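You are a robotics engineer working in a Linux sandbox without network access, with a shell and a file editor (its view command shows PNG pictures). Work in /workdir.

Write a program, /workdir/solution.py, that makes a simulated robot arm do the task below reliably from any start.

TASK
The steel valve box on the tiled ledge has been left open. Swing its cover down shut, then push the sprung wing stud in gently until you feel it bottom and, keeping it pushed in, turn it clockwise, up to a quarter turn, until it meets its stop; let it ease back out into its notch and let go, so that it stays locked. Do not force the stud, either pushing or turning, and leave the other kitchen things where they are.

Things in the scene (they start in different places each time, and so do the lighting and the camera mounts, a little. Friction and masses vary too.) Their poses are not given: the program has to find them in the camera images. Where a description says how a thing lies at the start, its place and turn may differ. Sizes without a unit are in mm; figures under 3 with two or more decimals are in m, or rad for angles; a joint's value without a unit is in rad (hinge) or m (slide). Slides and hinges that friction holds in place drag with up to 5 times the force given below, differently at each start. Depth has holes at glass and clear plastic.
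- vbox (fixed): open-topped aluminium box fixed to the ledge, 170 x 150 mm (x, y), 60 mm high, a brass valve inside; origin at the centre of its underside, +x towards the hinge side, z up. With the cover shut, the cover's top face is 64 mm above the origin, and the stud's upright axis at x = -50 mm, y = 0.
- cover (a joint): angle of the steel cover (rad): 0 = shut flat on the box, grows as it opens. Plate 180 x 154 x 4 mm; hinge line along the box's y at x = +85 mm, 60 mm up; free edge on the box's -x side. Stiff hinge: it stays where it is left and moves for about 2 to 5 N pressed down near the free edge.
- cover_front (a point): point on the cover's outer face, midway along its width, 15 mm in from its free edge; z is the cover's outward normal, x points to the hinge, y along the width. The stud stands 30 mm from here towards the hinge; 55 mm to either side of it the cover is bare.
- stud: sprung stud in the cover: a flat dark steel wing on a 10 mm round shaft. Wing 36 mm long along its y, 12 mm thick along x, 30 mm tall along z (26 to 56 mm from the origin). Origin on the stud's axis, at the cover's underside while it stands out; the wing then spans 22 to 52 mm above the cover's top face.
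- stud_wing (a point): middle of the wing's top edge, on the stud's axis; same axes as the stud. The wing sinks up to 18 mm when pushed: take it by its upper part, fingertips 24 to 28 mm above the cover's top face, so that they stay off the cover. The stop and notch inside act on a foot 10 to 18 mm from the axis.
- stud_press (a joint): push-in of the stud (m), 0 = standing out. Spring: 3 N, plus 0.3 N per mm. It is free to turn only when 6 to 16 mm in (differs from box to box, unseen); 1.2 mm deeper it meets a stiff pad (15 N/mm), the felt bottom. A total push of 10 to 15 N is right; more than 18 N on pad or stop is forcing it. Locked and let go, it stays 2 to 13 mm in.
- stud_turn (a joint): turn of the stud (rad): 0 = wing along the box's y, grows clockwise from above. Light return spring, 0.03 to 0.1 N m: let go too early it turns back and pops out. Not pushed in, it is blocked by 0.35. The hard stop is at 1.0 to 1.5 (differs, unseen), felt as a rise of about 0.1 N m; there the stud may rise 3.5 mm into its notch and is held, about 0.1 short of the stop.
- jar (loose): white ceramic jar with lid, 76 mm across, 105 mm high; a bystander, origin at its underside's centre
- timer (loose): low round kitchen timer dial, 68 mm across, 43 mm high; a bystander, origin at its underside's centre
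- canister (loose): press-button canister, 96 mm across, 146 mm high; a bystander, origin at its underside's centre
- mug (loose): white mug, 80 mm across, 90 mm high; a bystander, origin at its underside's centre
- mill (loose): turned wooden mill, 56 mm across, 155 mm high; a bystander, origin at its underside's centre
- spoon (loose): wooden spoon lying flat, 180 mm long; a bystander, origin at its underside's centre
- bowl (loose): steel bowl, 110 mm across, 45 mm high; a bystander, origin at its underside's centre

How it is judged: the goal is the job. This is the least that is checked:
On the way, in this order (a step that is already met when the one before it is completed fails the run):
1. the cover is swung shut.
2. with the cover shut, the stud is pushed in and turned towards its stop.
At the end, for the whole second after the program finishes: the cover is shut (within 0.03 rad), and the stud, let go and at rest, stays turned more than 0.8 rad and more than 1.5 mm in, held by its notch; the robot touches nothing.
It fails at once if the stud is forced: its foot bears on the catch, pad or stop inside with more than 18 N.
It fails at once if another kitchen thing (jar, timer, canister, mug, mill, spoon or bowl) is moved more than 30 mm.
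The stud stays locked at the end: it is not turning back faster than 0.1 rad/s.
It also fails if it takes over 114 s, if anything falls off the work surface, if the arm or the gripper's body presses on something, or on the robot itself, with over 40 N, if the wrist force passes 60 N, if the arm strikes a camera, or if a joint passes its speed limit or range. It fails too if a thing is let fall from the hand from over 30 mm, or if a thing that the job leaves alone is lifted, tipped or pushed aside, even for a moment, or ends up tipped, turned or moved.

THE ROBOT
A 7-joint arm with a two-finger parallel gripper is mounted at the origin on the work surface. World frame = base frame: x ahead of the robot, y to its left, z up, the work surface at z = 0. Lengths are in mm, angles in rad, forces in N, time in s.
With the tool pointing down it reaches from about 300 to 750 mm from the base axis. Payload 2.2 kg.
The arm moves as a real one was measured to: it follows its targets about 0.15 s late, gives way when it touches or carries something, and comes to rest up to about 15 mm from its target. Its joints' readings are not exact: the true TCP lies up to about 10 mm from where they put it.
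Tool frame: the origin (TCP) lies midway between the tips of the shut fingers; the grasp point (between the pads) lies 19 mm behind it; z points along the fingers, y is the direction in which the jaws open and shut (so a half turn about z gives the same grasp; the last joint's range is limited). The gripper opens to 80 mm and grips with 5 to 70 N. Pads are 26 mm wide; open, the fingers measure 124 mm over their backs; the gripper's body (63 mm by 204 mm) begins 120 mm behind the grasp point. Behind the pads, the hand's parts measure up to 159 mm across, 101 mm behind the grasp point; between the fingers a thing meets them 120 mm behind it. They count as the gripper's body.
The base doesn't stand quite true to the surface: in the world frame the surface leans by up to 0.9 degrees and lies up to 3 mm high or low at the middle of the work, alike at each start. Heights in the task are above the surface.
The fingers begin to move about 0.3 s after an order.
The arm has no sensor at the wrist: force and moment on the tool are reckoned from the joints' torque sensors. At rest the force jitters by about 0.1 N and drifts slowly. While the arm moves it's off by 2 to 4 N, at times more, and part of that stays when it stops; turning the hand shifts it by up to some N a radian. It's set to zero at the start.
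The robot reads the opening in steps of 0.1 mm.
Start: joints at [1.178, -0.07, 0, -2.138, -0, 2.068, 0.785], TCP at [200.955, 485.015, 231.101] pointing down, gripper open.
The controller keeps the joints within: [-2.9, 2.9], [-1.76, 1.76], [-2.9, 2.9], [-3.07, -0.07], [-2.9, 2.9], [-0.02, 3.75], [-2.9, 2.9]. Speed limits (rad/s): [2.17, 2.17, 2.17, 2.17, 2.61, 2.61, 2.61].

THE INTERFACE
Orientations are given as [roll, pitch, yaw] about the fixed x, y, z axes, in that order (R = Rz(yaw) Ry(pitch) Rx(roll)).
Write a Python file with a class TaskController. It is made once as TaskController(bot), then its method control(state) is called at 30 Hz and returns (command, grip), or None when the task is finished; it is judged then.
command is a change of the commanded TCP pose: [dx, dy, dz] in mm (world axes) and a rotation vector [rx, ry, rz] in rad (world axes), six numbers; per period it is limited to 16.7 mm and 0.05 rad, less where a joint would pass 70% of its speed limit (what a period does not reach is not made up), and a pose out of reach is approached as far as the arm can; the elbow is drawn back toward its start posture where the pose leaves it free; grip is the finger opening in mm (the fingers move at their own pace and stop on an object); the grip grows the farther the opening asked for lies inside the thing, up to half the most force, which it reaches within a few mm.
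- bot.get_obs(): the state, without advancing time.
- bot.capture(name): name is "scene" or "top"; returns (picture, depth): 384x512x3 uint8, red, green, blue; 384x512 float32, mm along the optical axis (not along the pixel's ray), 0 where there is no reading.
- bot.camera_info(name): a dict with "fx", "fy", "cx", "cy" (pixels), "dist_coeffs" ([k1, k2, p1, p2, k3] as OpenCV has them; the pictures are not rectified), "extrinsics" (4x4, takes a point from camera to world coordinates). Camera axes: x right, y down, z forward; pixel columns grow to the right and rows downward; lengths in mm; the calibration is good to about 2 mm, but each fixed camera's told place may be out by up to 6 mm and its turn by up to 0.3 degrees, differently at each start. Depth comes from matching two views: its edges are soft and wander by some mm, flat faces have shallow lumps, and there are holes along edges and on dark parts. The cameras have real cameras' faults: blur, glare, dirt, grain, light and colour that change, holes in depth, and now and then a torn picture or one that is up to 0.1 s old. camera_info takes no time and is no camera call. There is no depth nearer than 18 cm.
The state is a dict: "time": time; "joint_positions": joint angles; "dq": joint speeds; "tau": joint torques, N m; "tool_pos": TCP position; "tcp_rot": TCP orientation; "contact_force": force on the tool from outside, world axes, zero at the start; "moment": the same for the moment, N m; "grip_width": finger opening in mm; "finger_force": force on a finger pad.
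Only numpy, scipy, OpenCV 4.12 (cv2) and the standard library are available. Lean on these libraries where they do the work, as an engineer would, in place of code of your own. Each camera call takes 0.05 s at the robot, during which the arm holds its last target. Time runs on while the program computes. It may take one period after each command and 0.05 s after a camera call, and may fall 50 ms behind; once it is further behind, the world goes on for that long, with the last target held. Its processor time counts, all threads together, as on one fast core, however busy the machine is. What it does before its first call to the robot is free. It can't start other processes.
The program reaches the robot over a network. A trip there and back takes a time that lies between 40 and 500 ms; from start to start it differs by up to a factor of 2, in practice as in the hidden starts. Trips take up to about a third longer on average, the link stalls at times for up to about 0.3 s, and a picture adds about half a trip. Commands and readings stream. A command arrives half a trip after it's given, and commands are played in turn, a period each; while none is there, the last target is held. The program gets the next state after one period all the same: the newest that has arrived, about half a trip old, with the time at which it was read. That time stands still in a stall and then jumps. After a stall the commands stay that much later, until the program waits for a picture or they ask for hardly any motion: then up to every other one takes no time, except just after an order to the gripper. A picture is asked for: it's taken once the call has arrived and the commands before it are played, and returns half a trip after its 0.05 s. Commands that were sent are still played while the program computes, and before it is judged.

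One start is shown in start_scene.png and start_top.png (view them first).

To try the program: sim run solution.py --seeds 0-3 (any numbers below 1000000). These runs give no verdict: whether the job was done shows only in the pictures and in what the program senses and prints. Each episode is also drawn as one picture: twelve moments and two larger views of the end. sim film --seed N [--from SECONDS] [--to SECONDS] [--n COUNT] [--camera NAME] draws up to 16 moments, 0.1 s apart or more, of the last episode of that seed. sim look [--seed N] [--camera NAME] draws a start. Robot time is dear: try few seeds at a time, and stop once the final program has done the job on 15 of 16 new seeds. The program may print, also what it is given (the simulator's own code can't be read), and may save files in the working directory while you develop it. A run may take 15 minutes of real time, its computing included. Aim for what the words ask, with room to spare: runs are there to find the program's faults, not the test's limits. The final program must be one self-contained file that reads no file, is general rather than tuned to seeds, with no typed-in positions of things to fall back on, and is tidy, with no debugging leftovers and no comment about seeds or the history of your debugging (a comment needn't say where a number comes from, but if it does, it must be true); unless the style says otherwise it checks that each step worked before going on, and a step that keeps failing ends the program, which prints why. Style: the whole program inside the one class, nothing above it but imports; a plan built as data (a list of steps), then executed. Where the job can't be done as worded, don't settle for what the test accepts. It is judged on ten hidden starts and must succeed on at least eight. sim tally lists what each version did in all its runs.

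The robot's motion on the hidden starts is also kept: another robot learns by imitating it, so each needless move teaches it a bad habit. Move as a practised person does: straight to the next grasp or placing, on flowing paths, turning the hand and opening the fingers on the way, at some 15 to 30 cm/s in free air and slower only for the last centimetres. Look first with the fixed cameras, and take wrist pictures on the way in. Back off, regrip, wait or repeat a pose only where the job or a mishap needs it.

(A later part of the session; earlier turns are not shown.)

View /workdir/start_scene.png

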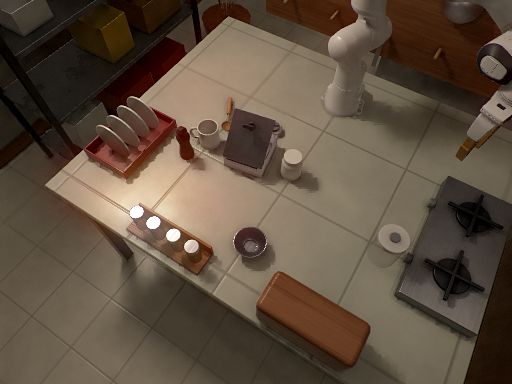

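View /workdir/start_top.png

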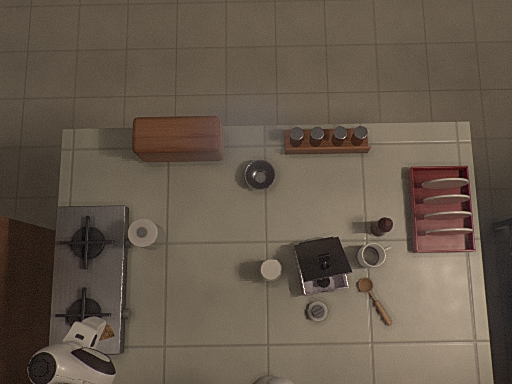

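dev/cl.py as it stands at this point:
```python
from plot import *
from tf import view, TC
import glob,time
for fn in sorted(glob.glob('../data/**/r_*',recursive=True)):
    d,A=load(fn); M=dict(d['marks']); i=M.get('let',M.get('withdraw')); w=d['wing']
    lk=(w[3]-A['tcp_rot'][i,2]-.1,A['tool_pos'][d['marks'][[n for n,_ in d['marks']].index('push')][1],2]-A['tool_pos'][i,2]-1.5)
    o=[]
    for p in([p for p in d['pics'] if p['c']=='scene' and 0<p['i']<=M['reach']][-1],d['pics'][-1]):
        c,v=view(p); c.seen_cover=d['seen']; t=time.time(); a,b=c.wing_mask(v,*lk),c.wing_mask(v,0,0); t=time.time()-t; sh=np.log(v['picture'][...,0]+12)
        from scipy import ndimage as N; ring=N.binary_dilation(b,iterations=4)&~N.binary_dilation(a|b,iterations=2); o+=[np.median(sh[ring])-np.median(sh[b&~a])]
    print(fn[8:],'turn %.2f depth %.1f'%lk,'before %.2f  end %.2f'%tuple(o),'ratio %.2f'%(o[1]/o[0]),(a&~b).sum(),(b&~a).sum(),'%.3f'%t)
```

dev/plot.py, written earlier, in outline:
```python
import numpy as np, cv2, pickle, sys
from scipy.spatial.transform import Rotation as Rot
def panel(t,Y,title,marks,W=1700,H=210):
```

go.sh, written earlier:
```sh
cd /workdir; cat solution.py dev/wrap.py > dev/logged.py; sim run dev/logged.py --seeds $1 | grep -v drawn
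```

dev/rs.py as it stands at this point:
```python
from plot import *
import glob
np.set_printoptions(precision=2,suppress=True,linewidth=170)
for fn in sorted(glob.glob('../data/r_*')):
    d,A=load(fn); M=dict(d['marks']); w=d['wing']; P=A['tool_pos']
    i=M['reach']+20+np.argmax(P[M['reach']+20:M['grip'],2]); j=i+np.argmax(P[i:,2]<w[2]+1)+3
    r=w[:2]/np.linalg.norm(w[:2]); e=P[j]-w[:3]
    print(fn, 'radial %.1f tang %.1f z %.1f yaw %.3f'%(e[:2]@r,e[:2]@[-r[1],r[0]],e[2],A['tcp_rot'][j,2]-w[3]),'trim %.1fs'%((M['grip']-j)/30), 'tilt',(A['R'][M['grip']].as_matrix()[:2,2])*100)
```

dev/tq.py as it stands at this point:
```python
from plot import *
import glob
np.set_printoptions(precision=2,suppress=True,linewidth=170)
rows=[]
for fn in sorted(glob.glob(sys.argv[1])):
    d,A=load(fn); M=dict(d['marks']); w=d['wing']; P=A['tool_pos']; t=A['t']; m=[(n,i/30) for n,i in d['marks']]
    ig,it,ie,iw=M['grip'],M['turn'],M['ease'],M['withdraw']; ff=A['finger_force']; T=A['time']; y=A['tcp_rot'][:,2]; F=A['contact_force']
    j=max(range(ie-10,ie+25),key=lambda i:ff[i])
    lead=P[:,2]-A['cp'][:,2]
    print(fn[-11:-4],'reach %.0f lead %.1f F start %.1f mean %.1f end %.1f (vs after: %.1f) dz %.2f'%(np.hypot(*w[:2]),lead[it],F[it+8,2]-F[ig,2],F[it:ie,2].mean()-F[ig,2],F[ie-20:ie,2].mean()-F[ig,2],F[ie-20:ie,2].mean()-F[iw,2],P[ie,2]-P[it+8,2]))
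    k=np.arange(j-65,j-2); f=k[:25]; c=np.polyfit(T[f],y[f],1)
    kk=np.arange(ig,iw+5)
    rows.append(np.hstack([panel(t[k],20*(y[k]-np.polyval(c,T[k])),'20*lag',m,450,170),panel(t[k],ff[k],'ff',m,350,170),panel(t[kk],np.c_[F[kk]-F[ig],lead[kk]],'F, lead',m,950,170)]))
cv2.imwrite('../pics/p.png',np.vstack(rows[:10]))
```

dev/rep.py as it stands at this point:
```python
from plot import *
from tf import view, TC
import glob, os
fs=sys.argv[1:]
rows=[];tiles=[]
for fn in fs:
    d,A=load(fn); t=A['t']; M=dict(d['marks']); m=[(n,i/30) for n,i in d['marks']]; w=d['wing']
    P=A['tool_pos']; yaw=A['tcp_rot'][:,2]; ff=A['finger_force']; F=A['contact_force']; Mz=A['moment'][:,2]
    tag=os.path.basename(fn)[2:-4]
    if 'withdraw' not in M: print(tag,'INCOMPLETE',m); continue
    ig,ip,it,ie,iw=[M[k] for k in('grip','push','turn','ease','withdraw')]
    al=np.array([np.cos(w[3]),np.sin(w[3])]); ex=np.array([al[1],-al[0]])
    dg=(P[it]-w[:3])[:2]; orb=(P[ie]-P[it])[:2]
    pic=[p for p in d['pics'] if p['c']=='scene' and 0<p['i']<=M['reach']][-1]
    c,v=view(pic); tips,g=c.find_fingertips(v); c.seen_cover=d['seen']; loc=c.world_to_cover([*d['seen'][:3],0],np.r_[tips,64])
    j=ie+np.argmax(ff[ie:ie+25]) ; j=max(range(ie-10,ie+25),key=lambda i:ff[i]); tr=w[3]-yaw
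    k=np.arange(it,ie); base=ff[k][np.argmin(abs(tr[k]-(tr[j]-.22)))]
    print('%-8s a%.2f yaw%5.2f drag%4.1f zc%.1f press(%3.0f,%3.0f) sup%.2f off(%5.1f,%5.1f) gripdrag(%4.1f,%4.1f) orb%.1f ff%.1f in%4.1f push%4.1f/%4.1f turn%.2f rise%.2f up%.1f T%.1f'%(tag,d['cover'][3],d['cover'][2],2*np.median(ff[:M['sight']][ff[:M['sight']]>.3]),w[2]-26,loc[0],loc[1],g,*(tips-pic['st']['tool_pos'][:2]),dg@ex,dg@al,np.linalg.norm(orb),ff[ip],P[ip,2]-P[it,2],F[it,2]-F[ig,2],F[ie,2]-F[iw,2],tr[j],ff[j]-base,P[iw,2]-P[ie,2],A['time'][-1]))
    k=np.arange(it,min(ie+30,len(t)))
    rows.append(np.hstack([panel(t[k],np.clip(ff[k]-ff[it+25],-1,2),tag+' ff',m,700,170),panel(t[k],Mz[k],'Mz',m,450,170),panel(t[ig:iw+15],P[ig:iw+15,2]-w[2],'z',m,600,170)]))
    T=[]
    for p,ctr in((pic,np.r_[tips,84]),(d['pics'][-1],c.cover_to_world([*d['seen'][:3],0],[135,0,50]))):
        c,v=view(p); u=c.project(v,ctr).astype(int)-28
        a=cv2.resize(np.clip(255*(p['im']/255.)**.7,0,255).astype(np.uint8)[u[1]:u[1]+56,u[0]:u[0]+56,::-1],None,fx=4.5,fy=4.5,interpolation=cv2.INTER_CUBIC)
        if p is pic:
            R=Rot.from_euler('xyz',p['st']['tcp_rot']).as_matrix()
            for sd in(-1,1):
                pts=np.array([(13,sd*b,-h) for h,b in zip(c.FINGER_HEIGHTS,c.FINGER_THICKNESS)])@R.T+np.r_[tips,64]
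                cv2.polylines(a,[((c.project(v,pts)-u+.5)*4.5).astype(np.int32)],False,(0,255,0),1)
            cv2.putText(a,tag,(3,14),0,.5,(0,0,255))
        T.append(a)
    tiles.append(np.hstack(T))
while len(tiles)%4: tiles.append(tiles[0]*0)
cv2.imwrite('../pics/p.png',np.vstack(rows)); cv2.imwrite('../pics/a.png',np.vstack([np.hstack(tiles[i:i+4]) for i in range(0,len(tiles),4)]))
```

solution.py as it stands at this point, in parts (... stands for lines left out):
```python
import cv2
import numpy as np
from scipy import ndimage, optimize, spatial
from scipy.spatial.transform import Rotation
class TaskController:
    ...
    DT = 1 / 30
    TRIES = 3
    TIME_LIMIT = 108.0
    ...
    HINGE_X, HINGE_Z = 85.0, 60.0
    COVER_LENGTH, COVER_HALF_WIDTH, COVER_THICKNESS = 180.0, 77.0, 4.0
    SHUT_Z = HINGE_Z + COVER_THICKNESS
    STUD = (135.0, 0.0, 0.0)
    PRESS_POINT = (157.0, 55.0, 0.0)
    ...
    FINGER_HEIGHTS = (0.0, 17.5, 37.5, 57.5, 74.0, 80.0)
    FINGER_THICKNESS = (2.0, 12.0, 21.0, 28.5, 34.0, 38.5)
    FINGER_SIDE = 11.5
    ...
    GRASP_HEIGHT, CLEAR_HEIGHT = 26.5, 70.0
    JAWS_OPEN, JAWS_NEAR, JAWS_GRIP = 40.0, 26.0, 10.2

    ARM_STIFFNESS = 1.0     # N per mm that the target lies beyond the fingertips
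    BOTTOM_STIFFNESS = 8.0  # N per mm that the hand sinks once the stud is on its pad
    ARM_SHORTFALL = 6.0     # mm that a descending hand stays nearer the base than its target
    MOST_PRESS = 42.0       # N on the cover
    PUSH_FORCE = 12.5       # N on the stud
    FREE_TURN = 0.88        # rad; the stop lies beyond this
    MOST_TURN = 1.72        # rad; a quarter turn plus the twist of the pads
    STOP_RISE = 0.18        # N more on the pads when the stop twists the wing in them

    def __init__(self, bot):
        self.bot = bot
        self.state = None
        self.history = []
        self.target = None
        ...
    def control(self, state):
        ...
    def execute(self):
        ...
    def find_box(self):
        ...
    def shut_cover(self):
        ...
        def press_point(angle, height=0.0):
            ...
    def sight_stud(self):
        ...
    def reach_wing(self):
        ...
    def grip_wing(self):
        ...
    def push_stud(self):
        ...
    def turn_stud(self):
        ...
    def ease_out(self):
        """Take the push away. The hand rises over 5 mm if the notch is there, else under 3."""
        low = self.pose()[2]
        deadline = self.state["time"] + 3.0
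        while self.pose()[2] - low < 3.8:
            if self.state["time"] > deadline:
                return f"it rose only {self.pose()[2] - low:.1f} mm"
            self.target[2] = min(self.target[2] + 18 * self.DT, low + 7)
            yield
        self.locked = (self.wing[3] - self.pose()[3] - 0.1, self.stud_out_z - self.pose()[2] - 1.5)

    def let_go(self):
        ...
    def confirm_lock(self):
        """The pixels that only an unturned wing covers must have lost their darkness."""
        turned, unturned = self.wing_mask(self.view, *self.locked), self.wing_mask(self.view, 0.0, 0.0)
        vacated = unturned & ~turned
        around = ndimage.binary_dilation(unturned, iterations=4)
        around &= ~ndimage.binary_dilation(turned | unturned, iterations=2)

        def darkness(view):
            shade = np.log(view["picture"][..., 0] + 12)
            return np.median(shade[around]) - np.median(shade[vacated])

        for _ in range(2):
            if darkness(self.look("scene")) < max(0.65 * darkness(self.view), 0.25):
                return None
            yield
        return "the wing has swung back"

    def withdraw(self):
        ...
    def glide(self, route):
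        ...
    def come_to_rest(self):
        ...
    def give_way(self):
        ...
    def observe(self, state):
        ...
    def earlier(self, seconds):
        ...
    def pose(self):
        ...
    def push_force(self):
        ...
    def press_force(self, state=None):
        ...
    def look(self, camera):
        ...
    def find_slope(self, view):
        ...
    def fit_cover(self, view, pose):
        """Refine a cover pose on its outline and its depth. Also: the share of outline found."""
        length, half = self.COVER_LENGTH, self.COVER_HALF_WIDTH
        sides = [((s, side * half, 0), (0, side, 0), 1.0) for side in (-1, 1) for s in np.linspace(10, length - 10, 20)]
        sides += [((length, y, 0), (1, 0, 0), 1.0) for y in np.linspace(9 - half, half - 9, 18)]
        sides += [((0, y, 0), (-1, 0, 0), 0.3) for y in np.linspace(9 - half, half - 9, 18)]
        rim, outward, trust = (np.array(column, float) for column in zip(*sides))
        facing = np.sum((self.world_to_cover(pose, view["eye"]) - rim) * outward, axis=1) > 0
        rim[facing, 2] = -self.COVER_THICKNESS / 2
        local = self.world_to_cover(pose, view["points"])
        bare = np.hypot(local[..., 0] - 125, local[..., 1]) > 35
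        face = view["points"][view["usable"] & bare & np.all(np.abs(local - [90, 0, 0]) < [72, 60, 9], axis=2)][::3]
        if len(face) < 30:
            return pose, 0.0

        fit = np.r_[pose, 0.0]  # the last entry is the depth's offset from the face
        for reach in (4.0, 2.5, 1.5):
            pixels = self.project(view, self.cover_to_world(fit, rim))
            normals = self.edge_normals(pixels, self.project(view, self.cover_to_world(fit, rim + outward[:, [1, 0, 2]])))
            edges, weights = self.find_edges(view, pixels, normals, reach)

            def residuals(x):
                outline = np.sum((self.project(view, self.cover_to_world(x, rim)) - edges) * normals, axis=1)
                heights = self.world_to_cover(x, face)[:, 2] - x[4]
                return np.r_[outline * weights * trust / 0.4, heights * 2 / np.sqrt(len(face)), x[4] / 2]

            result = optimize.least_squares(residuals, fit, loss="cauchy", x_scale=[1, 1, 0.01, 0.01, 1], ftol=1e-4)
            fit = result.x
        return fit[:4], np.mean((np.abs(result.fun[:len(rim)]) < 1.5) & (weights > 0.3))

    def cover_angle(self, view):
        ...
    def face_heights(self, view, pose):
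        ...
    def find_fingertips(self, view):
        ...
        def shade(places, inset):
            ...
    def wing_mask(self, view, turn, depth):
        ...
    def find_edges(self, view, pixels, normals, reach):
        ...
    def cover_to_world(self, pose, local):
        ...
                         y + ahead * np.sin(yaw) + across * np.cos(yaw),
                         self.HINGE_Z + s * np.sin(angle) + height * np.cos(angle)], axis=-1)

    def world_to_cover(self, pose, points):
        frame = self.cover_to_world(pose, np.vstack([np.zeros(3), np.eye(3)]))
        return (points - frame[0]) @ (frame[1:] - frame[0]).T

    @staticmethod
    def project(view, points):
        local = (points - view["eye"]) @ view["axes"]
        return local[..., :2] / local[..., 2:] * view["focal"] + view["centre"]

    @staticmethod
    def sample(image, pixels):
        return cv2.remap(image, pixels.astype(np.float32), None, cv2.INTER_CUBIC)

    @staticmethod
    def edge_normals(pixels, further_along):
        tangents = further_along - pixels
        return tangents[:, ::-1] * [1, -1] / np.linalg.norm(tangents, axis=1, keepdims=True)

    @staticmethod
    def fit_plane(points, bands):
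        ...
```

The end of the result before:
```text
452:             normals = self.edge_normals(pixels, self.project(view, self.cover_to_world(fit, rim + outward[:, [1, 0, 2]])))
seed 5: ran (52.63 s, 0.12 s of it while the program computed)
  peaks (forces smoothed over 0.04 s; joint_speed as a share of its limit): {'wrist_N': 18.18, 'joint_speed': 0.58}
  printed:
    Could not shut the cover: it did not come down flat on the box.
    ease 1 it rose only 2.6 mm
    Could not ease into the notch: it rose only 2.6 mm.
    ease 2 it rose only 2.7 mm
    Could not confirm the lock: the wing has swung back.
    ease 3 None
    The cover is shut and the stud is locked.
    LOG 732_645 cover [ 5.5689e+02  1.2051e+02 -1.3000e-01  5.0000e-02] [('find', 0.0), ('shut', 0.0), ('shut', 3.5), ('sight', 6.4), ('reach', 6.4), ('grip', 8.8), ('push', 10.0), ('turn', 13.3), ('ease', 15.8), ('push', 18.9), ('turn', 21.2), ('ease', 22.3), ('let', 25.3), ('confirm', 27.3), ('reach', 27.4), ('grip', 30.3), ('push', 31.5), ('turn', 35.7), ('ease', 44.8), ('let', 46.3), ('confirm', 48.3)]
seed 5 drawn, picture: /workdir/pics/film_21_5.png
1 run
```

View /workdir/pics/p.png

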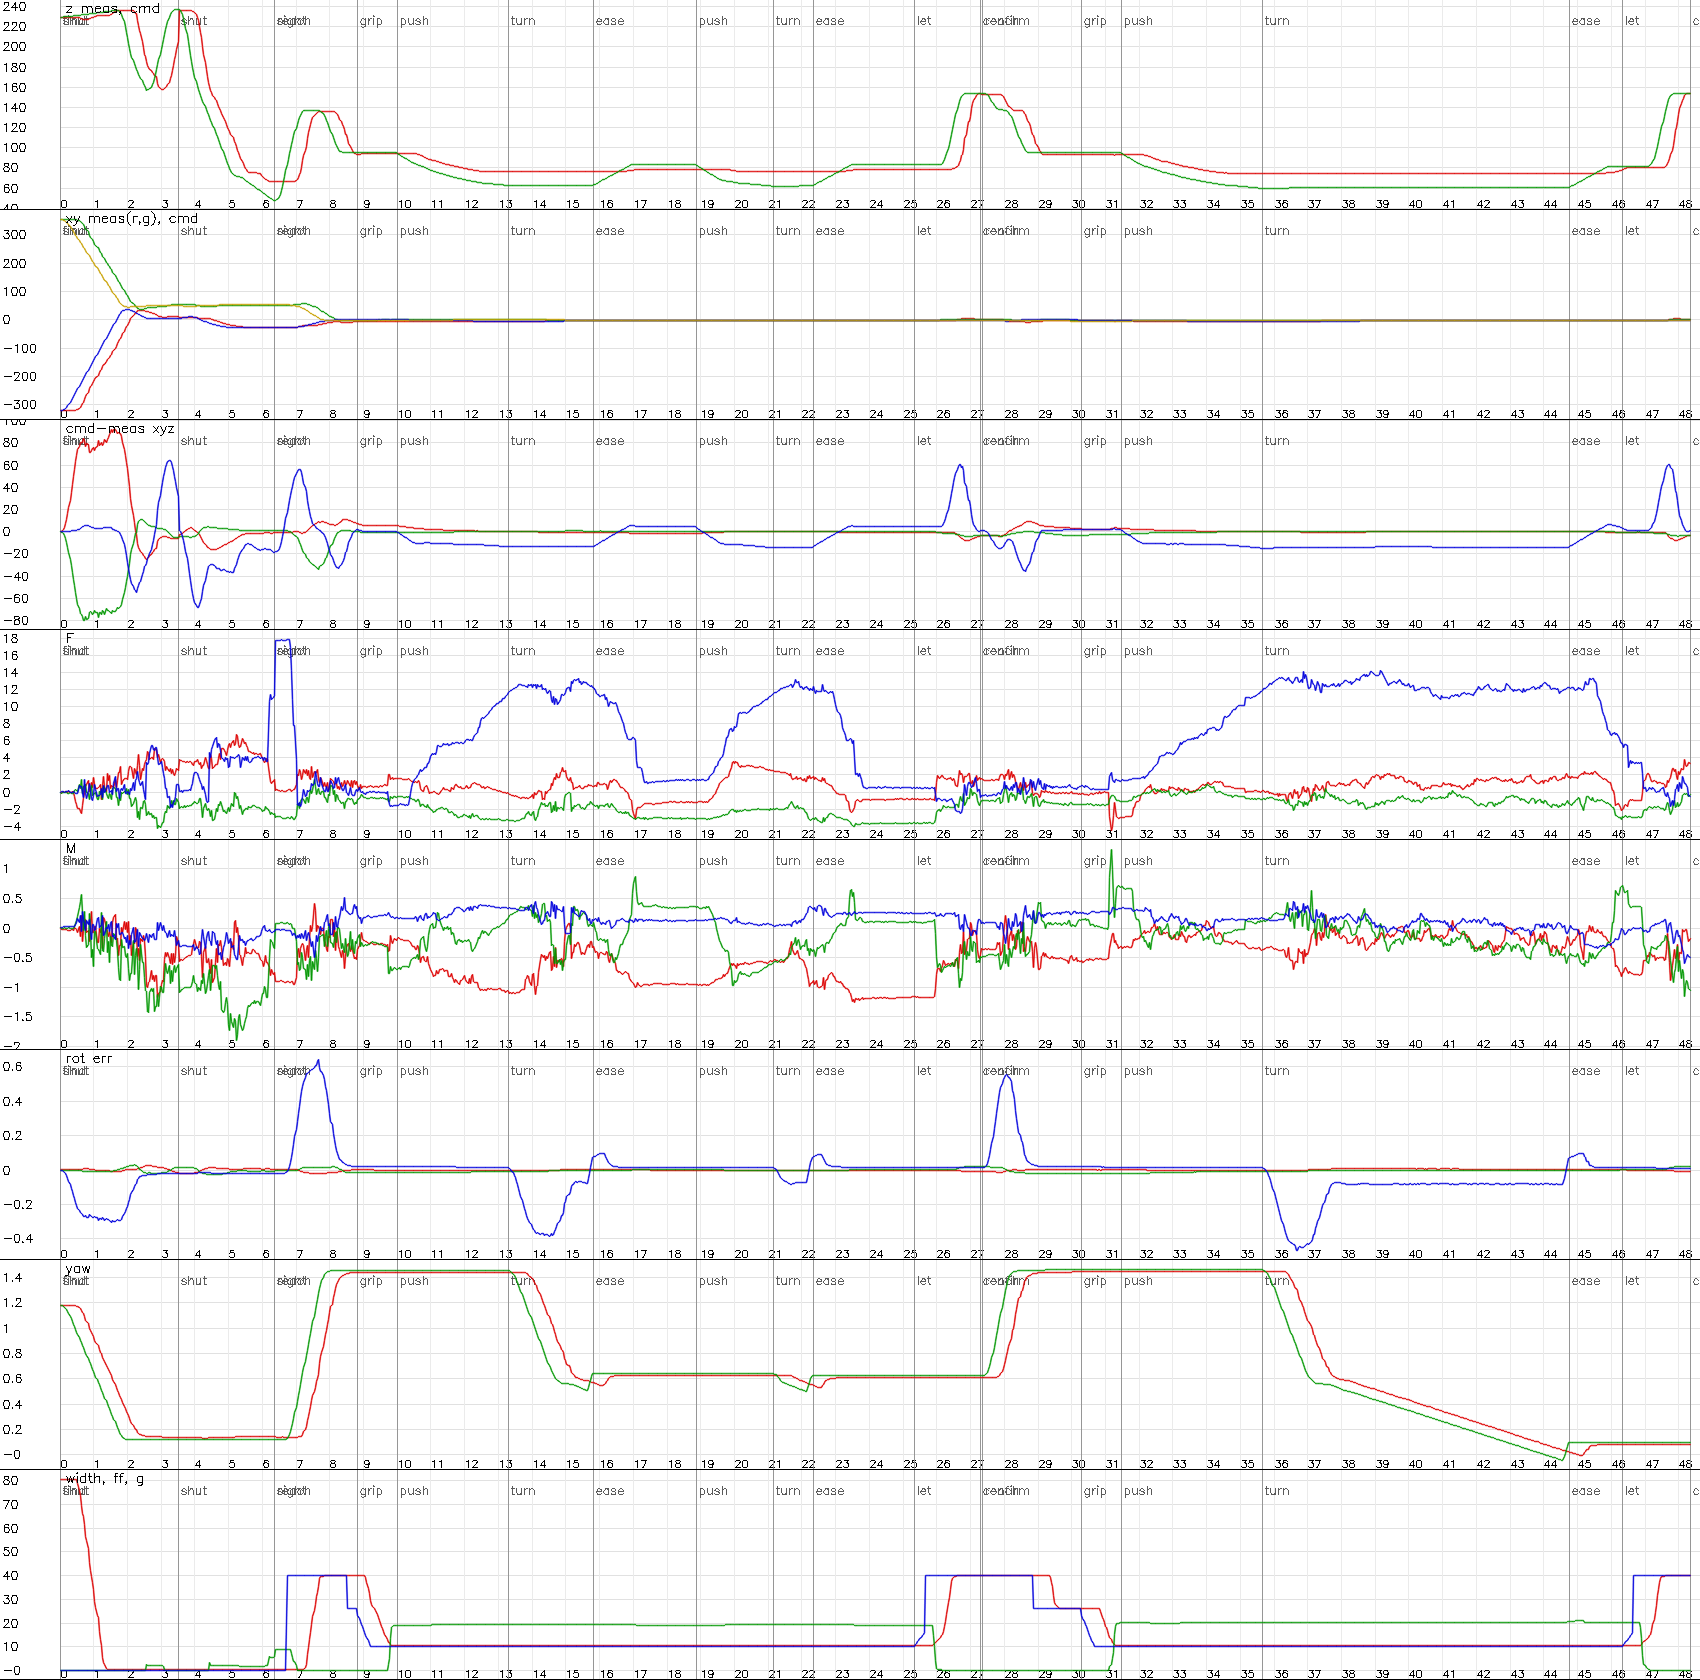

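```bash
cd /workdir; python3 - <<'E'
s=open('solution.py').read()
def rep(a,b):
    global s
    assert s.count(a)==1,a
    s=s.replace(a,b)
rep('''            normals = self.edge_normals(pixels, self.project(view, self.cover_to_world(fit, rim + outward[:, [1, 0, 2]])))
''','''            tangents = self.project(view, self.cover_to_world(fit, rim + outward[:, [1, 0, 2]])) - pixels
            normals = tangents[:, ::-1] * [1, -1] / np.linalg.norm(tangents, axis=1, keepdims=True)
''')
rep('''    @staticmethod
    def edge_normals(pixels, further_along):
        tangents = further_along - pixels
        return tangents[:, ::-1] * [1, -1] / np.linalg.norm(tangents, axis=1, keepdims=True)

''','')
rep("The hand rises over 5 mm if the notch is there, else under 3.","The hand rises some 5 mm if the notch is there, else under 3.")
rep("        self.locked = (self.wing","        # Let go, the stud turns back a little and rises the rest of the way.\n        self.locked = (self.wing")
open('solution.py','w').write(s)
E
cd dev; sed -i "s/M\['withdraw'\]/M['confirm']/" tq.py; sed -i "s/if 'withdraw' not in M:/M['withdraw']=M.get('let',0)+35\n    if 'confirm' not in M:/" rep.py; sh go.sh 20-25;python3 tq.py '../data/r_*'; python3 rep.py ../data/r_*; python3 cl.py | grep -v /; sed -n '/def glide/,$p' ../solution.py
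```

View /workdir/pics/p.png

View /workdir/pics/a.png

```text
seed 20: ran (24.72 s, 0.15 s of it while the program computed)
  peaks (forces smoothed over 0.04 s; joint_speed as a share of its limit): {'wrist_N': 23.84, 'joint_speed': 0.56}
  printed:
    The cover is shut and the stud is locked.
    LOG 793_616 cover [5.8041e+02 5.3650e+01 3.3000e-01 5.0000e-02] [('find', 0.0), ('shut', 0.0), ('sight', 5.3), ('reach', 5.3), ('grip', 8.0), ('push', 9.2), ('turn', 12.8), ('ease', 17.7), ('let', 19.2), ('confirm', 21.3)]
seed 21: ran (25.43 s, 0.15 s of it while the program computed)
  peaks (forces smoothed over 0.04 s; joint_speed as a share of its limit): {'wrist_N': 17.75, 'joint_speed': 0.59}
  printed:
    The cover is shut and the stud is locked.
    LOG 682_571 cover [ 6.1117e+02 -1.3790e+01 -5.3000e-01  5.0000e-02] [('find', 0.0), ('shut', 0.0), ('sight', 4.9), ('reach', 4.9), ('grip', 7.7), ('push', 8.9), ('turn', 12.0), ('ease', 19.4), ('let', 20.7), ('confirm', 22.6)]
seed 22: ran (25.95 s, 0.14 s of it while the program computed)
  peaks (forces smoothed over 0.04 s; joint_speed as a share of its limit): {'wrist_N': 26.12, 'joint_speed': 0.6}
  printed:
    The cover is shut and the stud is locked.
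    LOG 793_928 cover [ 5.3247e+02 -1.6825e+02 -3.7000e-01  5.0000e-02] [('find', 0.0), ('shut', 0.0), ('sight', 5.8), ('reach', 5.8), ('grip', 8.0), ('push', 9.3), ('turn', 12.1), ('ease', 19.3), ('let', 20.8), ('confirm', 22.7)]
seed 23: ran (26.41 s, 0.15 s of it while the program computed)
  peaks (forces smoothed over 0.04 s; joint_speed as a share of its limit): {'wrist_N': 18.93, 'joint_speed': 0.61}
  printed:
    The cover is shut and the stud is locked.
    LOG 732_808 cover [ 5.2288e+02 -6.5030e+01 -4.0000e-01  5.0000e-02] [('find', 0.0), ('shut', 0.0), ('sight', 5.0), ('reach', 5.0), ('grip', 7.3), ('push', 8.6), ('turn', 11.0), ('ease', 20.0), ('let', 21.6), ('confirm', 23.6)]
seed 24: ran (26.96 s, 0.11 s of it while the program computed)
  peaks (forces smoothed over 0.04 s; joint_speed as a share of its limit): {'wrist_N': 23.49, 'joint_speed': 0.6}
  printed:
    The cover is shut and the stud is locked.
    LOG 804_728 cover [ 6.0116e+02 -1.0411e+02 -3.5000e-01  5.0000e-02] [('find', 0.0), ('shut', 0.0), ('sight', 5.3), ('reach', 5.3), ('grip', 7.5), ('push', 8.7), ('turn', 11.3), ('ease', 19.8), ('let', 21.4), ('confirm', 23.5)]
seed 25: ran (25.23 s)
  peaks (forces smoothed over 0.04 s; joint_speed as a share of its limit): {'wrist_N': 22.34, 'joint_speed': 0.56}
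  printed:
    The cover is shut and the stud is locked.
    LOG 743_885 cover [ 5.2742e+02 -1.7748e+02  8.0000e-02  5.0000e-02] [('find', 0.0), ('shut', 0.0), ('sight', 5.2), ('reach', 5.2), ('grip', 7.7), ('push', 9.1), ('turn', 12.8), ('ease', 18.3), ('let', 19.8), ('confirm', 21.8)]
6 run
682_571 reach 570 lead 13.4 F start 12.1 mean 11.6 end 12.3 (vs after: 13.3) dz -0.14
682_571  a0.05 yaw-0.53 drag 2.3 zc67.3 press(162, 57) sup1.00 off( -6.5,  4.0) gripdrag( 2.5, 0.8) orb2.0 ff19.9 in16.5 push11.3/12.0 turn1.45 rise0.54 up6.1 T23.5
732_808  a0.05 yaw-0.40 drag 3.9 zc68.5 press(161, 51) sup1.00 off( -8.0,  7.0) gripdrag( 2.1, 0.2) orb1.8 ff19.1 in10.8 push11.5/12.9 turn1.47 rise0.67 up5.1 T24.5
743_885  a0.05 yaw 0.08 drag 3.6 zc68.8 press(169, 58) sup1.00 off(-12.5,  1.5) gripdrag( 0.9,-0.5) orb0.5 ff19.3 in14.6 push11.4/13.5 turn1.14 rise0.70 up5.8 T23.0
793_616  a0.05 yaw 0.33 drag 3.9 zc68.1 press(162, 54) sup1.00 off( -4.5, -1.2) gripdrag(-2.7, 1.5) orb2.9 ff19.0 in16.3 push11.6/13.3 turn1.14 rise0.64 up6.2 T22.6
793_928  a0.05 yaw-0.37 drag 3.9 zc68.3 press(164, 57) sup1.00 off( -9.5, 10.2) gripdrag(-0.4, 0.1) orb0.8 ff19.6 in12.8 push11.5/12.0 turn1.33 rise0.67 up5.5 T23.9
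804_728  a0.05 yaw-0.35 drag 3.8 zc67.1 press(166, 58) sup0.98 off( -7.8,  3.8) gripdrag( 0.7, 2.6) orb3.2 ff19.6 in13.8 push11.5/11.0 turn1.50 rise0.61 up5.7 T24.7
r_682_571.pkl turn 1.27 depth 11.3 before 0.53  end 0.06 ratio 0.11 30 34 0.004
r_732_808.pkl turn 1.29 depth 5.7 before 0.76  end 0.09 ratio 0.11 31 33 0.004
r_743_885.pkl turn 0.96 depth 9.2 before 0.59  end 0.12 ratio 0.21 14 48 0.004
r_793_616.pkl turn 0.96 depth 10.9 before 0.59  end -0.01 ratio -0.01 22 31 0.003
r_793_928.pkl turn 1.15 depth 7.6 before 0.57  end 0.25 ratio 0.43 28 28 0.003
r_804_728.pkl turn 1.32 depth 8.4 before 0.85  end 0.12 ratio 0.15 33 30 0.003
    def glide(self, route):
        """Move the target through [(pose, mm/s), ...] in one flow, with rounded corners."""
        poses = np.array([self.target] + [pose for pose, _ in route])
        legs = np.diff(poses, axis=0)
        travel = np.linalg.norm(legs[:, :3], axis=1) / [speed for _, speed in route]
        times = np.r_[0, np.cumsum(np.maximum(travel, np.abs(legs[:, 3]) / 1.35) + 1e-6)]
        window = np.hanning(15)
        margin = len(window) * self.DT
        ticks = np.arange(-margin + 3 * self.DT, times[-1] + margin - self.DT, self.DT)
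        path = [np.convolve(np.interp(ticks, times, axis), window / window.sum(), "valid") for axis in poses.T]
        for pose in np.transpose(path):
            self.target = pose.copy()
            yield
        self.target = poses[-1].copy()

    def come_to_rest(self):
        deadline = self.state["time"] + 1.5
        while self.state["time"] < deadline:
            pace = np.linalg.norm(self.state["tool_pos"] - self.earlier(0.1)["tool_pos"])
            if pace < 2 and np.linalg.norm(self.target[:3] - self.state["tool_pos"]) < 16:
                return
            yield

    def give_way(self):
        """Let the target drift to where the stud holds the hand, so as not to lean on it."""
        self.target[:2] += 1.0 * self.DT * (self.state["tool_pos"][:2] - self.target[:2])

    # ----------------------------------------------------------------- readings

    def observe(self, state):
        self.state = state
        if not self.history or state["time"] > self.history[-1]["time"]:
            self.history.append(state)

    def earlier(self, seconds):
        """The newest reading that is at least so much older than the present one."""
        time = self.state["time"] - seconds
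        return next((s for s in reversed(self.history) if s["time"] <= time), self.history[0])

    def pose(self):
        return np.array([*self.state["tool_pos"], self.state["tcp_rot"][2]])

    def push_force(self):
        """Downward force that the hand puts on the stud."""
        return self.state["contact_force"][2] - self.rest_force

    def press_force(self, state=None):
        """Force on both fingertips together."""
        return 2 * (state or self.state)["finger_force"]

    # ------------------------------------------------------------------- vision

    def look(self, camera):
        """Take a picture, with its points and its camera levelled to the ledge."""
        picture, depth = self.bot.capture(camera)
        self.observe(self.bot.get_obs())
        info = self.bot.camera_info(camera)
        mount = np.array(info["extrinsics"], float)
        rows, columns = np.indices(depth.shape)
        rays = np.dstack([(columns - info["cx"]) / info["fx"], (rows - info["cy"]) / info["fy"], np.ones(depth.shape)])
        points = (rays * depth[..., None]) @ mount[:3, :3].T + mount[:3, 3]
        usable = (depth > 0) & (points[..., 0] > 150) & (np.hypot(points[..., 0], points[..., 1]) < 900)
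        ledge = self.fit_plane(points[usable][::7], (25, 12, 7))
        level = Rotation.from_rotvec([ledge[1], -ledge[0], 0]).as_matrix()
        origin = np.array([0, 0, ledge[2]])
        return {
            "picture": cv2.GaussianBlur(picture.astype(np.float32), (0, 0), 0.6),
            "points": (points - origin) @ level,
            "usable": usable,
            "axes": level.T @ mount[:3, :3],
            "eye": (mount[:3, 3] - origin) @ level,
            "focal": np.array([info["fx"], info["fy"]]),
            "centre": np.array([info["cx"], info["cy"]]),
            "state": self.state,
        }

    def find_slope(self, view):
        """Rough cover pose: the raised patch that is most like a leaning plate of its size."""
        points = view["points"]
        raised = view["usable"] & (points[..., 2] > 55) & (points[..., 2] < 260)
        cores, count = ndimage.label(ndimage.binary_erosion(ndimage.binary_closing(raised, iterations=2), iterations=6))
        best, best_score = None, 0.3
        for label in range(1, count + 1):
            patch = points[(cores == label) & raised]
            if len(patch) < 100:
                continue
            plane = self.fit_plane(patch, (np.inf, 15, 8, 5))
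            angle, yaw = np.arctan(np.hypot(*plane[:2])), np.arctan2(-plane[1], -plane[0])
            if angle < 0.12:
                continue
            middle = patch.mean(axis=0)
            from_hinge = (plane @ [*middle[:2], 1] - self.SHUT_Z) / np.sin(angle)
            pose = np.array([0, 0, yaw, angle])
            pose[:2] = middle[:2] - self.cover_to_world(pose, [from_hinge, 0, 0])[:2]
            local = self.world_to_cover(pose, points[raised])
            across = local[np.all(np.abs(local - [105, 0, 0]) < [75, 100, 6], axis=1), 1]
            if len(across) < 100:
                continue
            left, right = np.percentile(across, [3, 97])
            pose[:2] += (left + right) / 2 * np.array([-np.sin(yaw), np.cos(yaw)])
            score = np.mean(np.abs(self.face_heights(view, pose)) < 7) - abs(right - left - 135) / 150
            if score > best_score:
                best, best_score = pose, score
        return best

    def fit_cover(self, view, pose):
        """Refine a cover pose on its outline and its depth. Also: the share of outline found."""
        length, half = self.COVER_LENGTH, self.COVER_HALF_WIDTH
        sides = [((s, side * half, 0), (0, side, 0), 1.0) for side in (-1, 1) for s in np.linspace(10, length - 10, 20)]
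        sides += [((length, y, 0), (1, 0, 0), 1.0) for y in np.linspace(9 - half, half - 9, 18)]
        sides += [((0, y, 0), (-1, 0, 0), 0.3) for y in np.linspace(9 - half, half - 9, 18)]
        rim, outward, trust = (np.array(column, float) for column in zip(*sides))
        facing = np.sum((self.world_to_cover(pose, view["eye"]) - rim) * outward, axis=1) > 0
        rim[facing, 2] = -self.COVER_THICKNESS / 2
        local = self.world_to_cover(pose, view["points"])
        bare = np.hypot(local[..., 0] - 125, local[..., 1]) > 35
        face = view["points"][view["usable"] & bare & np.all(np.abs(local - [90, 0, 0]) < [72, 60, 9], axis=2)][::3]
        if len(face) < 30:
            return pose, 0.0

        fit = np.r_[pose, 0.0]  # the last entry is the depth's offset from the face
        for reach in (4.0, 2.5, 1.5):
            pixels = self.project(view, self.cover_to_world(fit, rim))
            tangents = self.project(view, self.cover_to_world(fit, rim + outward[:, [1, 0, 2]])) - pixels
            normals = tangents[:, ::-1] * [1, -1] / np.linalg.norm(tangents, axis=1, keepdims=True)
            edges, weights = self.find_edges(view, pixels, normals, reach)

            def residuals(x):
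                outline = np.sum((self.project(view, self.cover_to_world(x, rim)) - edges) * normals, axis=1)
                heights = self.world_to_cover(x, face)[:, 2] - x[4]
                return np.r_[outline * weights * trust / 0.4, heights * 2 / np.sqrt(len(face)), x[4] / 2]

            result = optimize.least_squares(residuals, fit, loss="cauchy", x_scale=[1, 1, 0.01, 0.01, 1], ftol=1e-4)
            fit = result.x
        return fit[:4], np.mean((np.abs(result.fun[:len(rim)]) < 1.5) & (weights > 0.3))

    def cover_angle(self, view):
        """The opening angle that suits the scene camera's depth best."""
        angles = np.arange(-0.05, 1.2, 0.02)
        misfit = [np.minimum(np.abs(self.face_heights(view, [*self.seen_cover[:3], a])), 10).mean() for a in angles]
        return angles[np.argmin(misfit)]

    def face_heights(self, view, pose):
        """How far the depth lies above the cover's face, over a grid on it."""
        grid = np.stack(np.meshgrid(np.linspace(15, 165, 12), np.linspace(-62, 62, 10), [0]), axis=-1).reshape(-1, 3)
        last = np.array(view["usable"].shape[::-1]) - 1
        u, v = np.rint(self.project(view, self.cover_to_world(pose, grid))).astype(int).clip(0, last).T
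        return self.world_to_cover(pose, view["points"][v, u])[:, 2]

    def find_fingertips(self, view):
        """Where the shut fingers stand on the cover, from their orange wedge. Also: the share of it seen."""
        axes = Rotation.from_euler("xyz", view["state"]["tcp_rot"]).as_matrix()
        heights = np.linspace(3, 78, 26)
        thickness = np.interp(heights, self.FINGER_HEIGHTS, self.FINGER_THICKNESS)
        tips = np.array([*view["state"]["tool_pos"][:2], self.SHUT_Z])

        # Red in excess of what grey things have in this light: nought on any grey, light or dark.
        u, v = self.project(view, tips).astype(int)
        red, _, blue = cv2.split(view["picture"])
        around = np.s_[max(v - 40, 0):v + 40, max(u - 40, 0):u + 40]
        orange = red - blue * np.median(red[around] / (blue[around] + 1))

        def shade(places, inset):
            wedge = [(self.FINGER_SIDE, side * max(t - inset, 0), -h)
                     for side in (-1, 1) for t, h in zip(thickness, heights)]
            return self.sample(orange, self.project(view, places[:, None] + np.array(wedge) @ axes.T))

        for span, pitch, band in ((32, 2.0, 4.5), (4, 0.25, 3.0)):
            shifts = np.arange(-span, span + pitch, pitch)
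            places = tips + np.stack(np.meshgrid(shifts, shifts, [0]), axis=-1).reshape(-1, 3)
            inside = shade(places, band)
            contrast = inside - shade(places, -band)
            best = contrast.mean(axis=1).argmax()
            tips = places[best]
        return tips[:2], np.mean(contrast[best] > max(0.3 * np.median(inside[best]), 3.0))

    def wing_mask(self, view, turn, depth):
        """The scene camera's pixels that the wing covers at this turn and depth."""
        corners = np.array([(x, y, z - depth) for x in (-6, 6) for y in (-18, 18) for z in (22, 52)], float)
        corners = Rotation.from_euler("z", self.seen_cover[2] - turn).apply(corners)
        pixels = self.project(view, corners + self.cover_to_world([*self.seen_cover[:3], 0.0], self.STUD))
        hull = spatial.Delaunay(pixels)
        rows, columns = np.indices(view["usable"].shape)
        return hull.find_simplex(np.dstack([columns, rows])) >= 0

    def find_edges(self, view, pixels, normals, reach):
        """The strongest colour step within reach of each pixel along its normal, and a weight for it."""
        offsets = np.arange(-reach - 0.5, reach + 0.51, 0.25)
        profiles = self.sample(np.log(view["picture"] + 12), pixels[:, None] + offsets[:, None] * normals[:, None])
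        steps = np.linalg.norm(ndimage.uniform_filter1d(profiles[:, 4:] - profiles[:, :-4], 3, axis=0), axis=2)
        peak = steps.argmax(axis=1)
        weights = np.minimum(steps.max(axis=1) / 0.15, 1) * (peak > 0) * (peak < steps.shape[1] - 1)
        return pixels + offsets[2:-2][peak, None] * normals, weights

    # ----------------------------------------------------------------- geometry

    def cover_to_world(self, pose, local):
        x, y, yaw, angle = pose[:4]
        s, across, height = np.asarray(local, float).T
        height = height + self.COVER_THICKNESS
        ahead = self.HINGE_X - s * np.cos(angle) + height * np.sin(angle)
        return np.stack([x + ahead * np.cos(yaw) - across * np.sin(yaw),
                         y + ahead * np.sin(yaw) + across * np.cos(yaw),
                         self.HINGE_Z + s * np.sin(angle) + height * np.cos(angle)], axis=-1)

    def world_to_cover(self, pose, points):
        frame = self.cover_to_world(pose, np.vstack([np.zeros(3), np.eye(3)]))
        return (points - frame[0]) @ (frame[1:] - frame[0]).T

    @staticmethod
    def project(view, points):
        local = (points - view["eye"]) @ view["axes"]
        return local[..., :2] / local[..., 2:] * view["focal"] + view["centre"]

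    @staticmethod
    def sample(image, pixels):
        return cv2.remap(image, pixels.astype(np.float32), None, cv2.INTER_CUBIC)

    @staticmethod
    def fit_plane(points, bands):
        """z = plane @ [x, y, 1], from z = 0 on refitted to the points within each band of it."""
        plane = np.zeros(3)
        basis = np.c_[points[:, :2], np.ones(len(points))]
        for band in bands:
            near = np.abs(basis @ plane - points[:, 2]) < band
            plane = np.linalg.lstsq(basis[near], points[near, 2], rcond=None)[0]
        return plane
Traceback (most recent call last):
  File "/workdir/dev/tq.py", line 13, in <module>
    rows.append(np.hstack([panel(t[k],20*(y[k]-np.polyval(c,T[k])),'20*lag',m,450,170),panel(t[k],ff[k],'ff',m,350,170),panel(t[kk],np.c_[F[kk]-F[ig],lead[kk]],'F, lead',m,950,170)]))
                                                                                                                              ~^^^^
IndexError: index 679 is out of bounds for axis 0 with size 679
```

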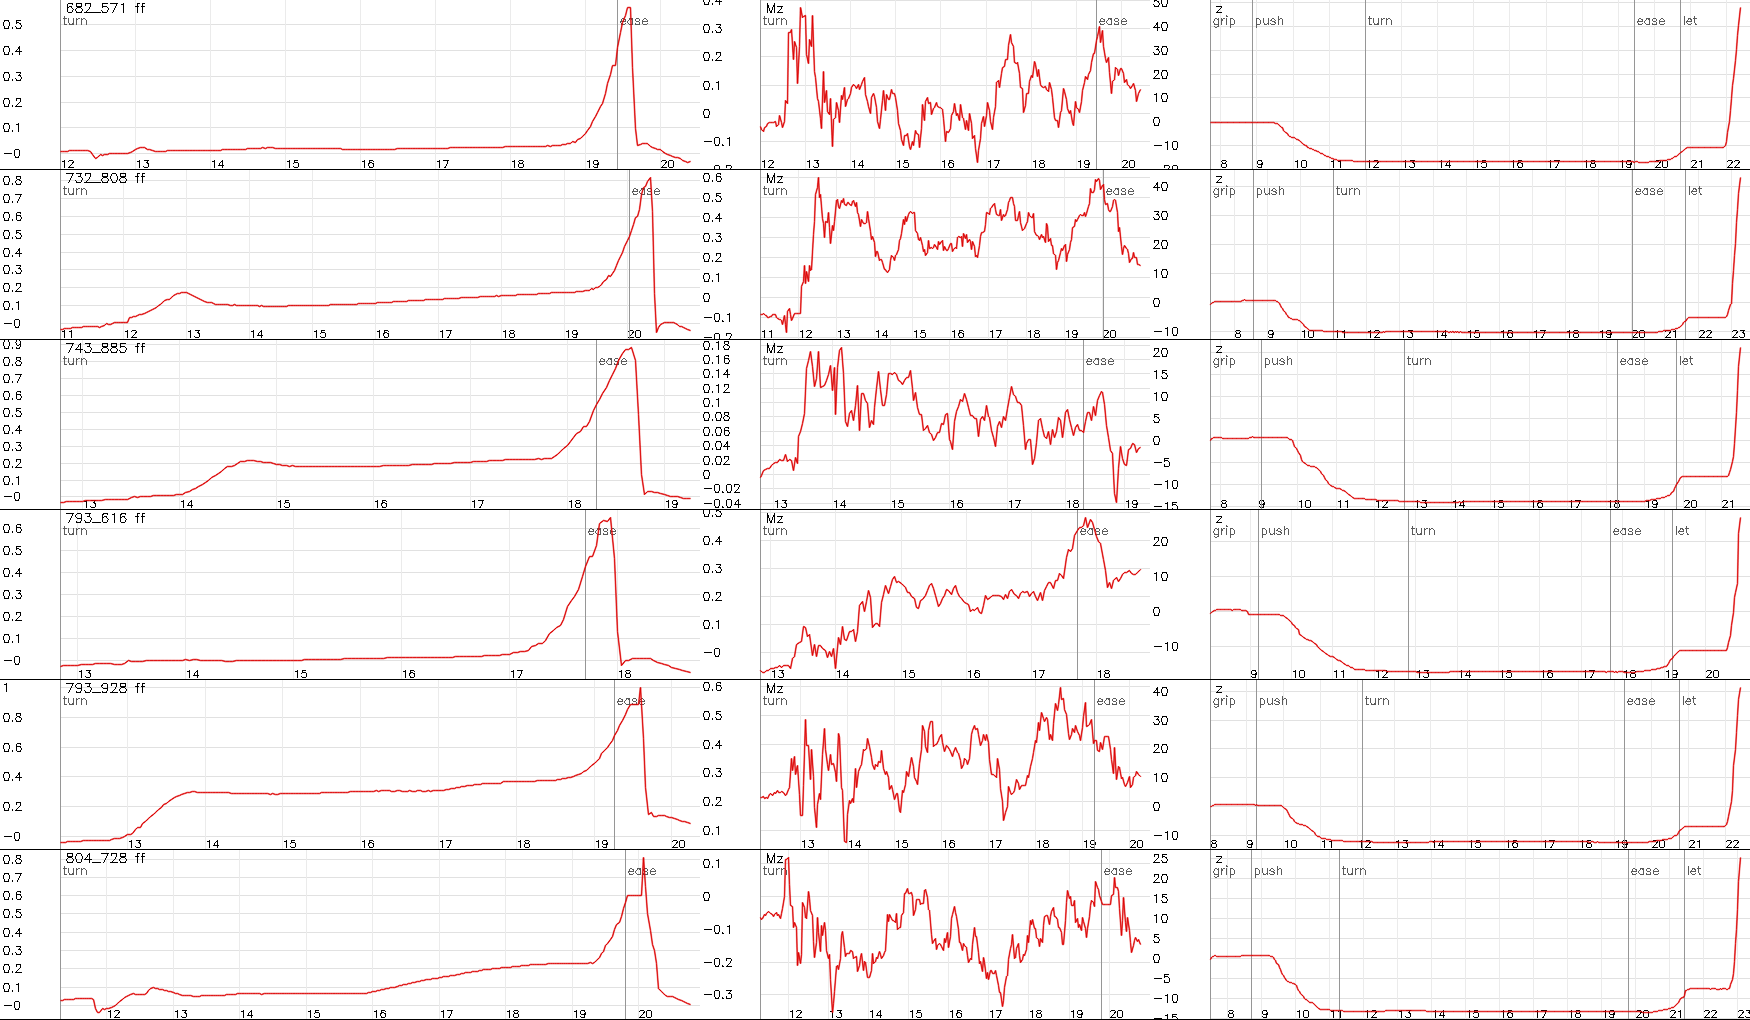

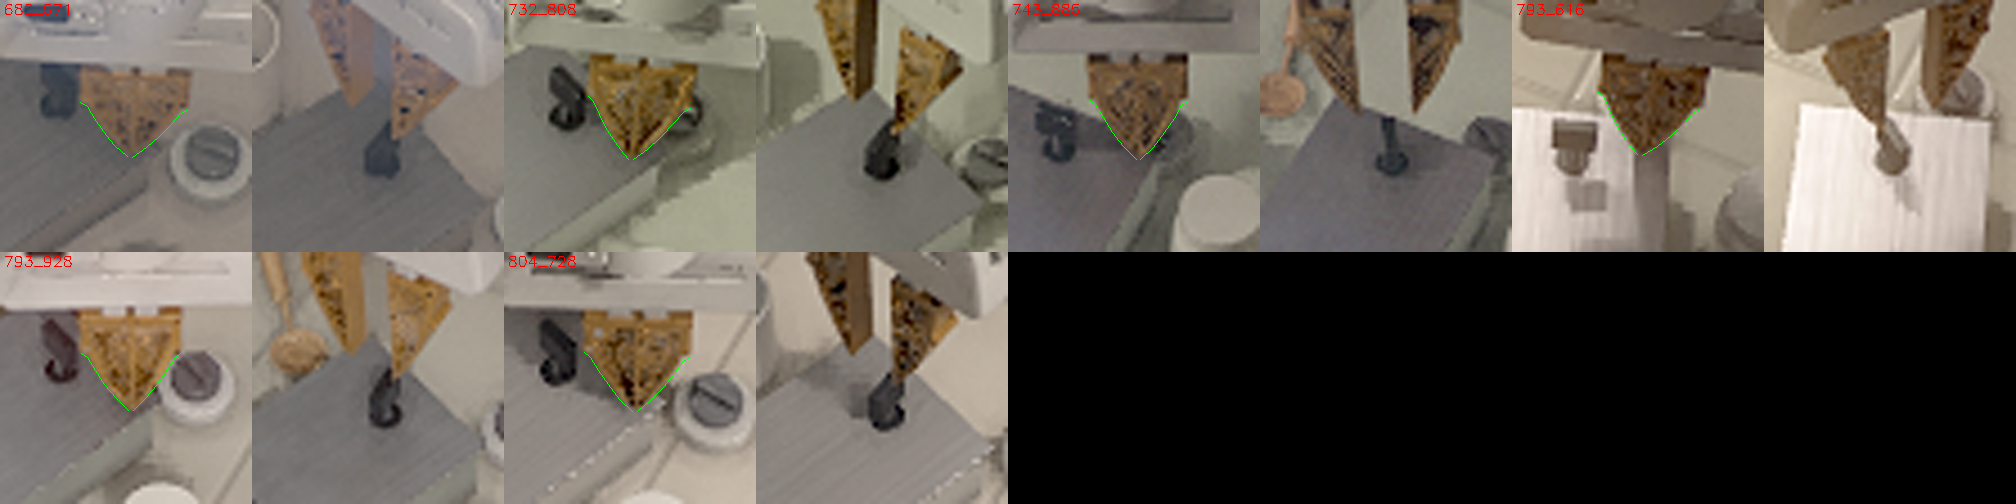

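```bash
cd /workdir/dev; cat > av.py <<'E'
from plot import *
import glob
X=[];Y=[];L=[]
for fn in sorted(glob.glob('../data/r_*')+glob.glob('../data/old/r_*')):
    d,A=load(fn); M=dict(d['marks']); ie=M['ease']; ff=A['finger_force']; j=max(range(ie-10,ie+25),key=lambda i:ff[i])
    Mz=A['moment'][:,2]; X.append(Mz[j-60:j+30]-Mz[j-60:j-35].mean()); Y.append(ff[j-60:j+30]-ff[j-45])
    k=np.arange(j-60,j); T=A['time']; y=A['tcp_rot'][:,2]
    v=np.median(A['dq'][j-60:j-30,6]); 
    print(fn[-11:-4],'Mz rise %.2f'%X[-1][56:61].mean(),'ff rise %.2f'%Y[-1][60],'twist since +0.02N %.3f'%(y[j-45+np.argmax(Y[-1][15:]>.03)]-y[j]),'speed %.3f'%v)
X=np.array(X); print(X.mean(0)[::3].round(3)); print('peak mean %.3f +- %.3f'%(X[:,57:61].mean(),X[:,57:61].mean(1).std()/4)); print('noise sd over same span earlier',X[:,25].std())
E
python3 av.py
```

```text
608_594 Mz rise 0.09 ff rise 0.91 twist since +0.02N 0.060 speed 0.078
671_767 Mz rise 0.03 ff rise 0.56 twist since +0.02N 0.063 speed 0.105
687_709 Mz rise -0.03 ff rise 0.79 twist since +0.02N 0.069 speed 0.082
693_552 Mz rise -0.07 ff rise 0.72 twist since +0.02N 0.061 speed 0.103
732_645 Mz rise 0.09 ff rise 0.74 twist since +0.02N 0.065 speed 0.101
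743_837 Mz rise 0.10 ff rise 0.62 twist since +0.02N 0.072 speed 0.095
830_925 Mz rise -0.04 ff rise 0.72 twist since +0.02N 0.069 speed 0.096
855_674 Mz rise 0.03 ff rise 0.60 twist since +0.02N 0.065 speed 0.081
862_828 Mz rise 0.03 ff rise 0.60 twist since +0.02N 0.065 speed 0.108
998_758 Mz rise 0.12 ff rise 0.63 twist since +0.02N 0.072 speed 0.083
682_571 Mz rise 0.15 ff rise 0.54 twist since +0.02N 0.064 speed 0.110
732_808 Mz rise 0.21 ff rise 0.65 twist since +0.02N 0.067 speed 0.089
743_885 Mz rise 0.04 ff rise 0.67 twist since +0.02N 0.059 speed 0.086
793_616 Mz rise 0.28 ff rise 0.63 twist since +0.02N 0.065 speed 0.104
793_928 Mz rise 0.04 ff rise 0.63 twist since +0.02N 0.073 speed 0.096
804_728 Mz rise 0.07 ff rise 0.58 twist since +0.02N 0.059 speed 0.102
[ 0.017  0.006 -0.007 -0.005  0.006  0.004  0.    -0.012 -0.001  0.025
  0.003  0.008  0.016  0.02   0.015  0.041  0.053  0.056  0.061  0.077
  0.062  0.005 -0.022 -0.031 -0.033 -0.036 -0.037 -0.034 -0.039 -0.031]
peak mean 0.072 +- 0.023
noise sd over same span earlier 0.06376493244049523
```

```bash
cd /workdir/dev; cat > fp.py <<'E'
from plot import *
import glob
o=[]
for fn in sorted(glob.glob('../data/r_*')+glob.glob('../data/old/r_*')):
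    d,A=load(fn); M=dict(d['marks']); k=np.arange(M['turn'],M['ease']); ff=A['finger_force'][k]; tr=d['wing'][3]-A['tcp_rot'][k,2]
    r=np.array([ff[i]-ff[:i+1][tr[:i+1]>tr[i]-.1].min() for i in range(len(k))])
    m=(tr>.88)&(tr<tr[-1]-.09); o.append((r[m].max(),r[tr<.88].max()))
print(np.array(o).T.round(3))
E
python3 fp.py
cd ..; sed -i 's/STOP_RISE = 0.18 /STOP_RISE = 0.14 /; s/max(0.65 \* darkness/max(0.75 * darkness/; s/PUSH_FORCE = 12.5 /PUSH_FORCE = 12.2 /; s/0.03, 0.11)/0.03, 0.10)/' solution.py; grep -n "STOP_RISE =\|PUSH_FORCE =\|0.75 \*\|creep =" solution.py
```

```text
[[0.006 0.011 0.017 0.005 0.008 0.039 0.017 0.034 0.02  0.015 0.011 0.025
  0.032 0.011 0.063 0.077]
 [0.026 0.057 0.02  0.056 0.022 0.017 0.027 0.139 0.029 0.055 0.022 0.038
  0.055 0.026 0.063 0.044]]
41:    PUSH_FORCE = 12.2       # N on the stud
44:    STOP_RISE = 0.14        # N more on the pads when the stop twists the wing in them
261:            creep = np.clip(4 * (0.1 - (ordered - turn)), 0.03, 0.10)
311:            if darkness(self.look("scene")) < max(0.75 * darkness(self.view), 0.25):
```

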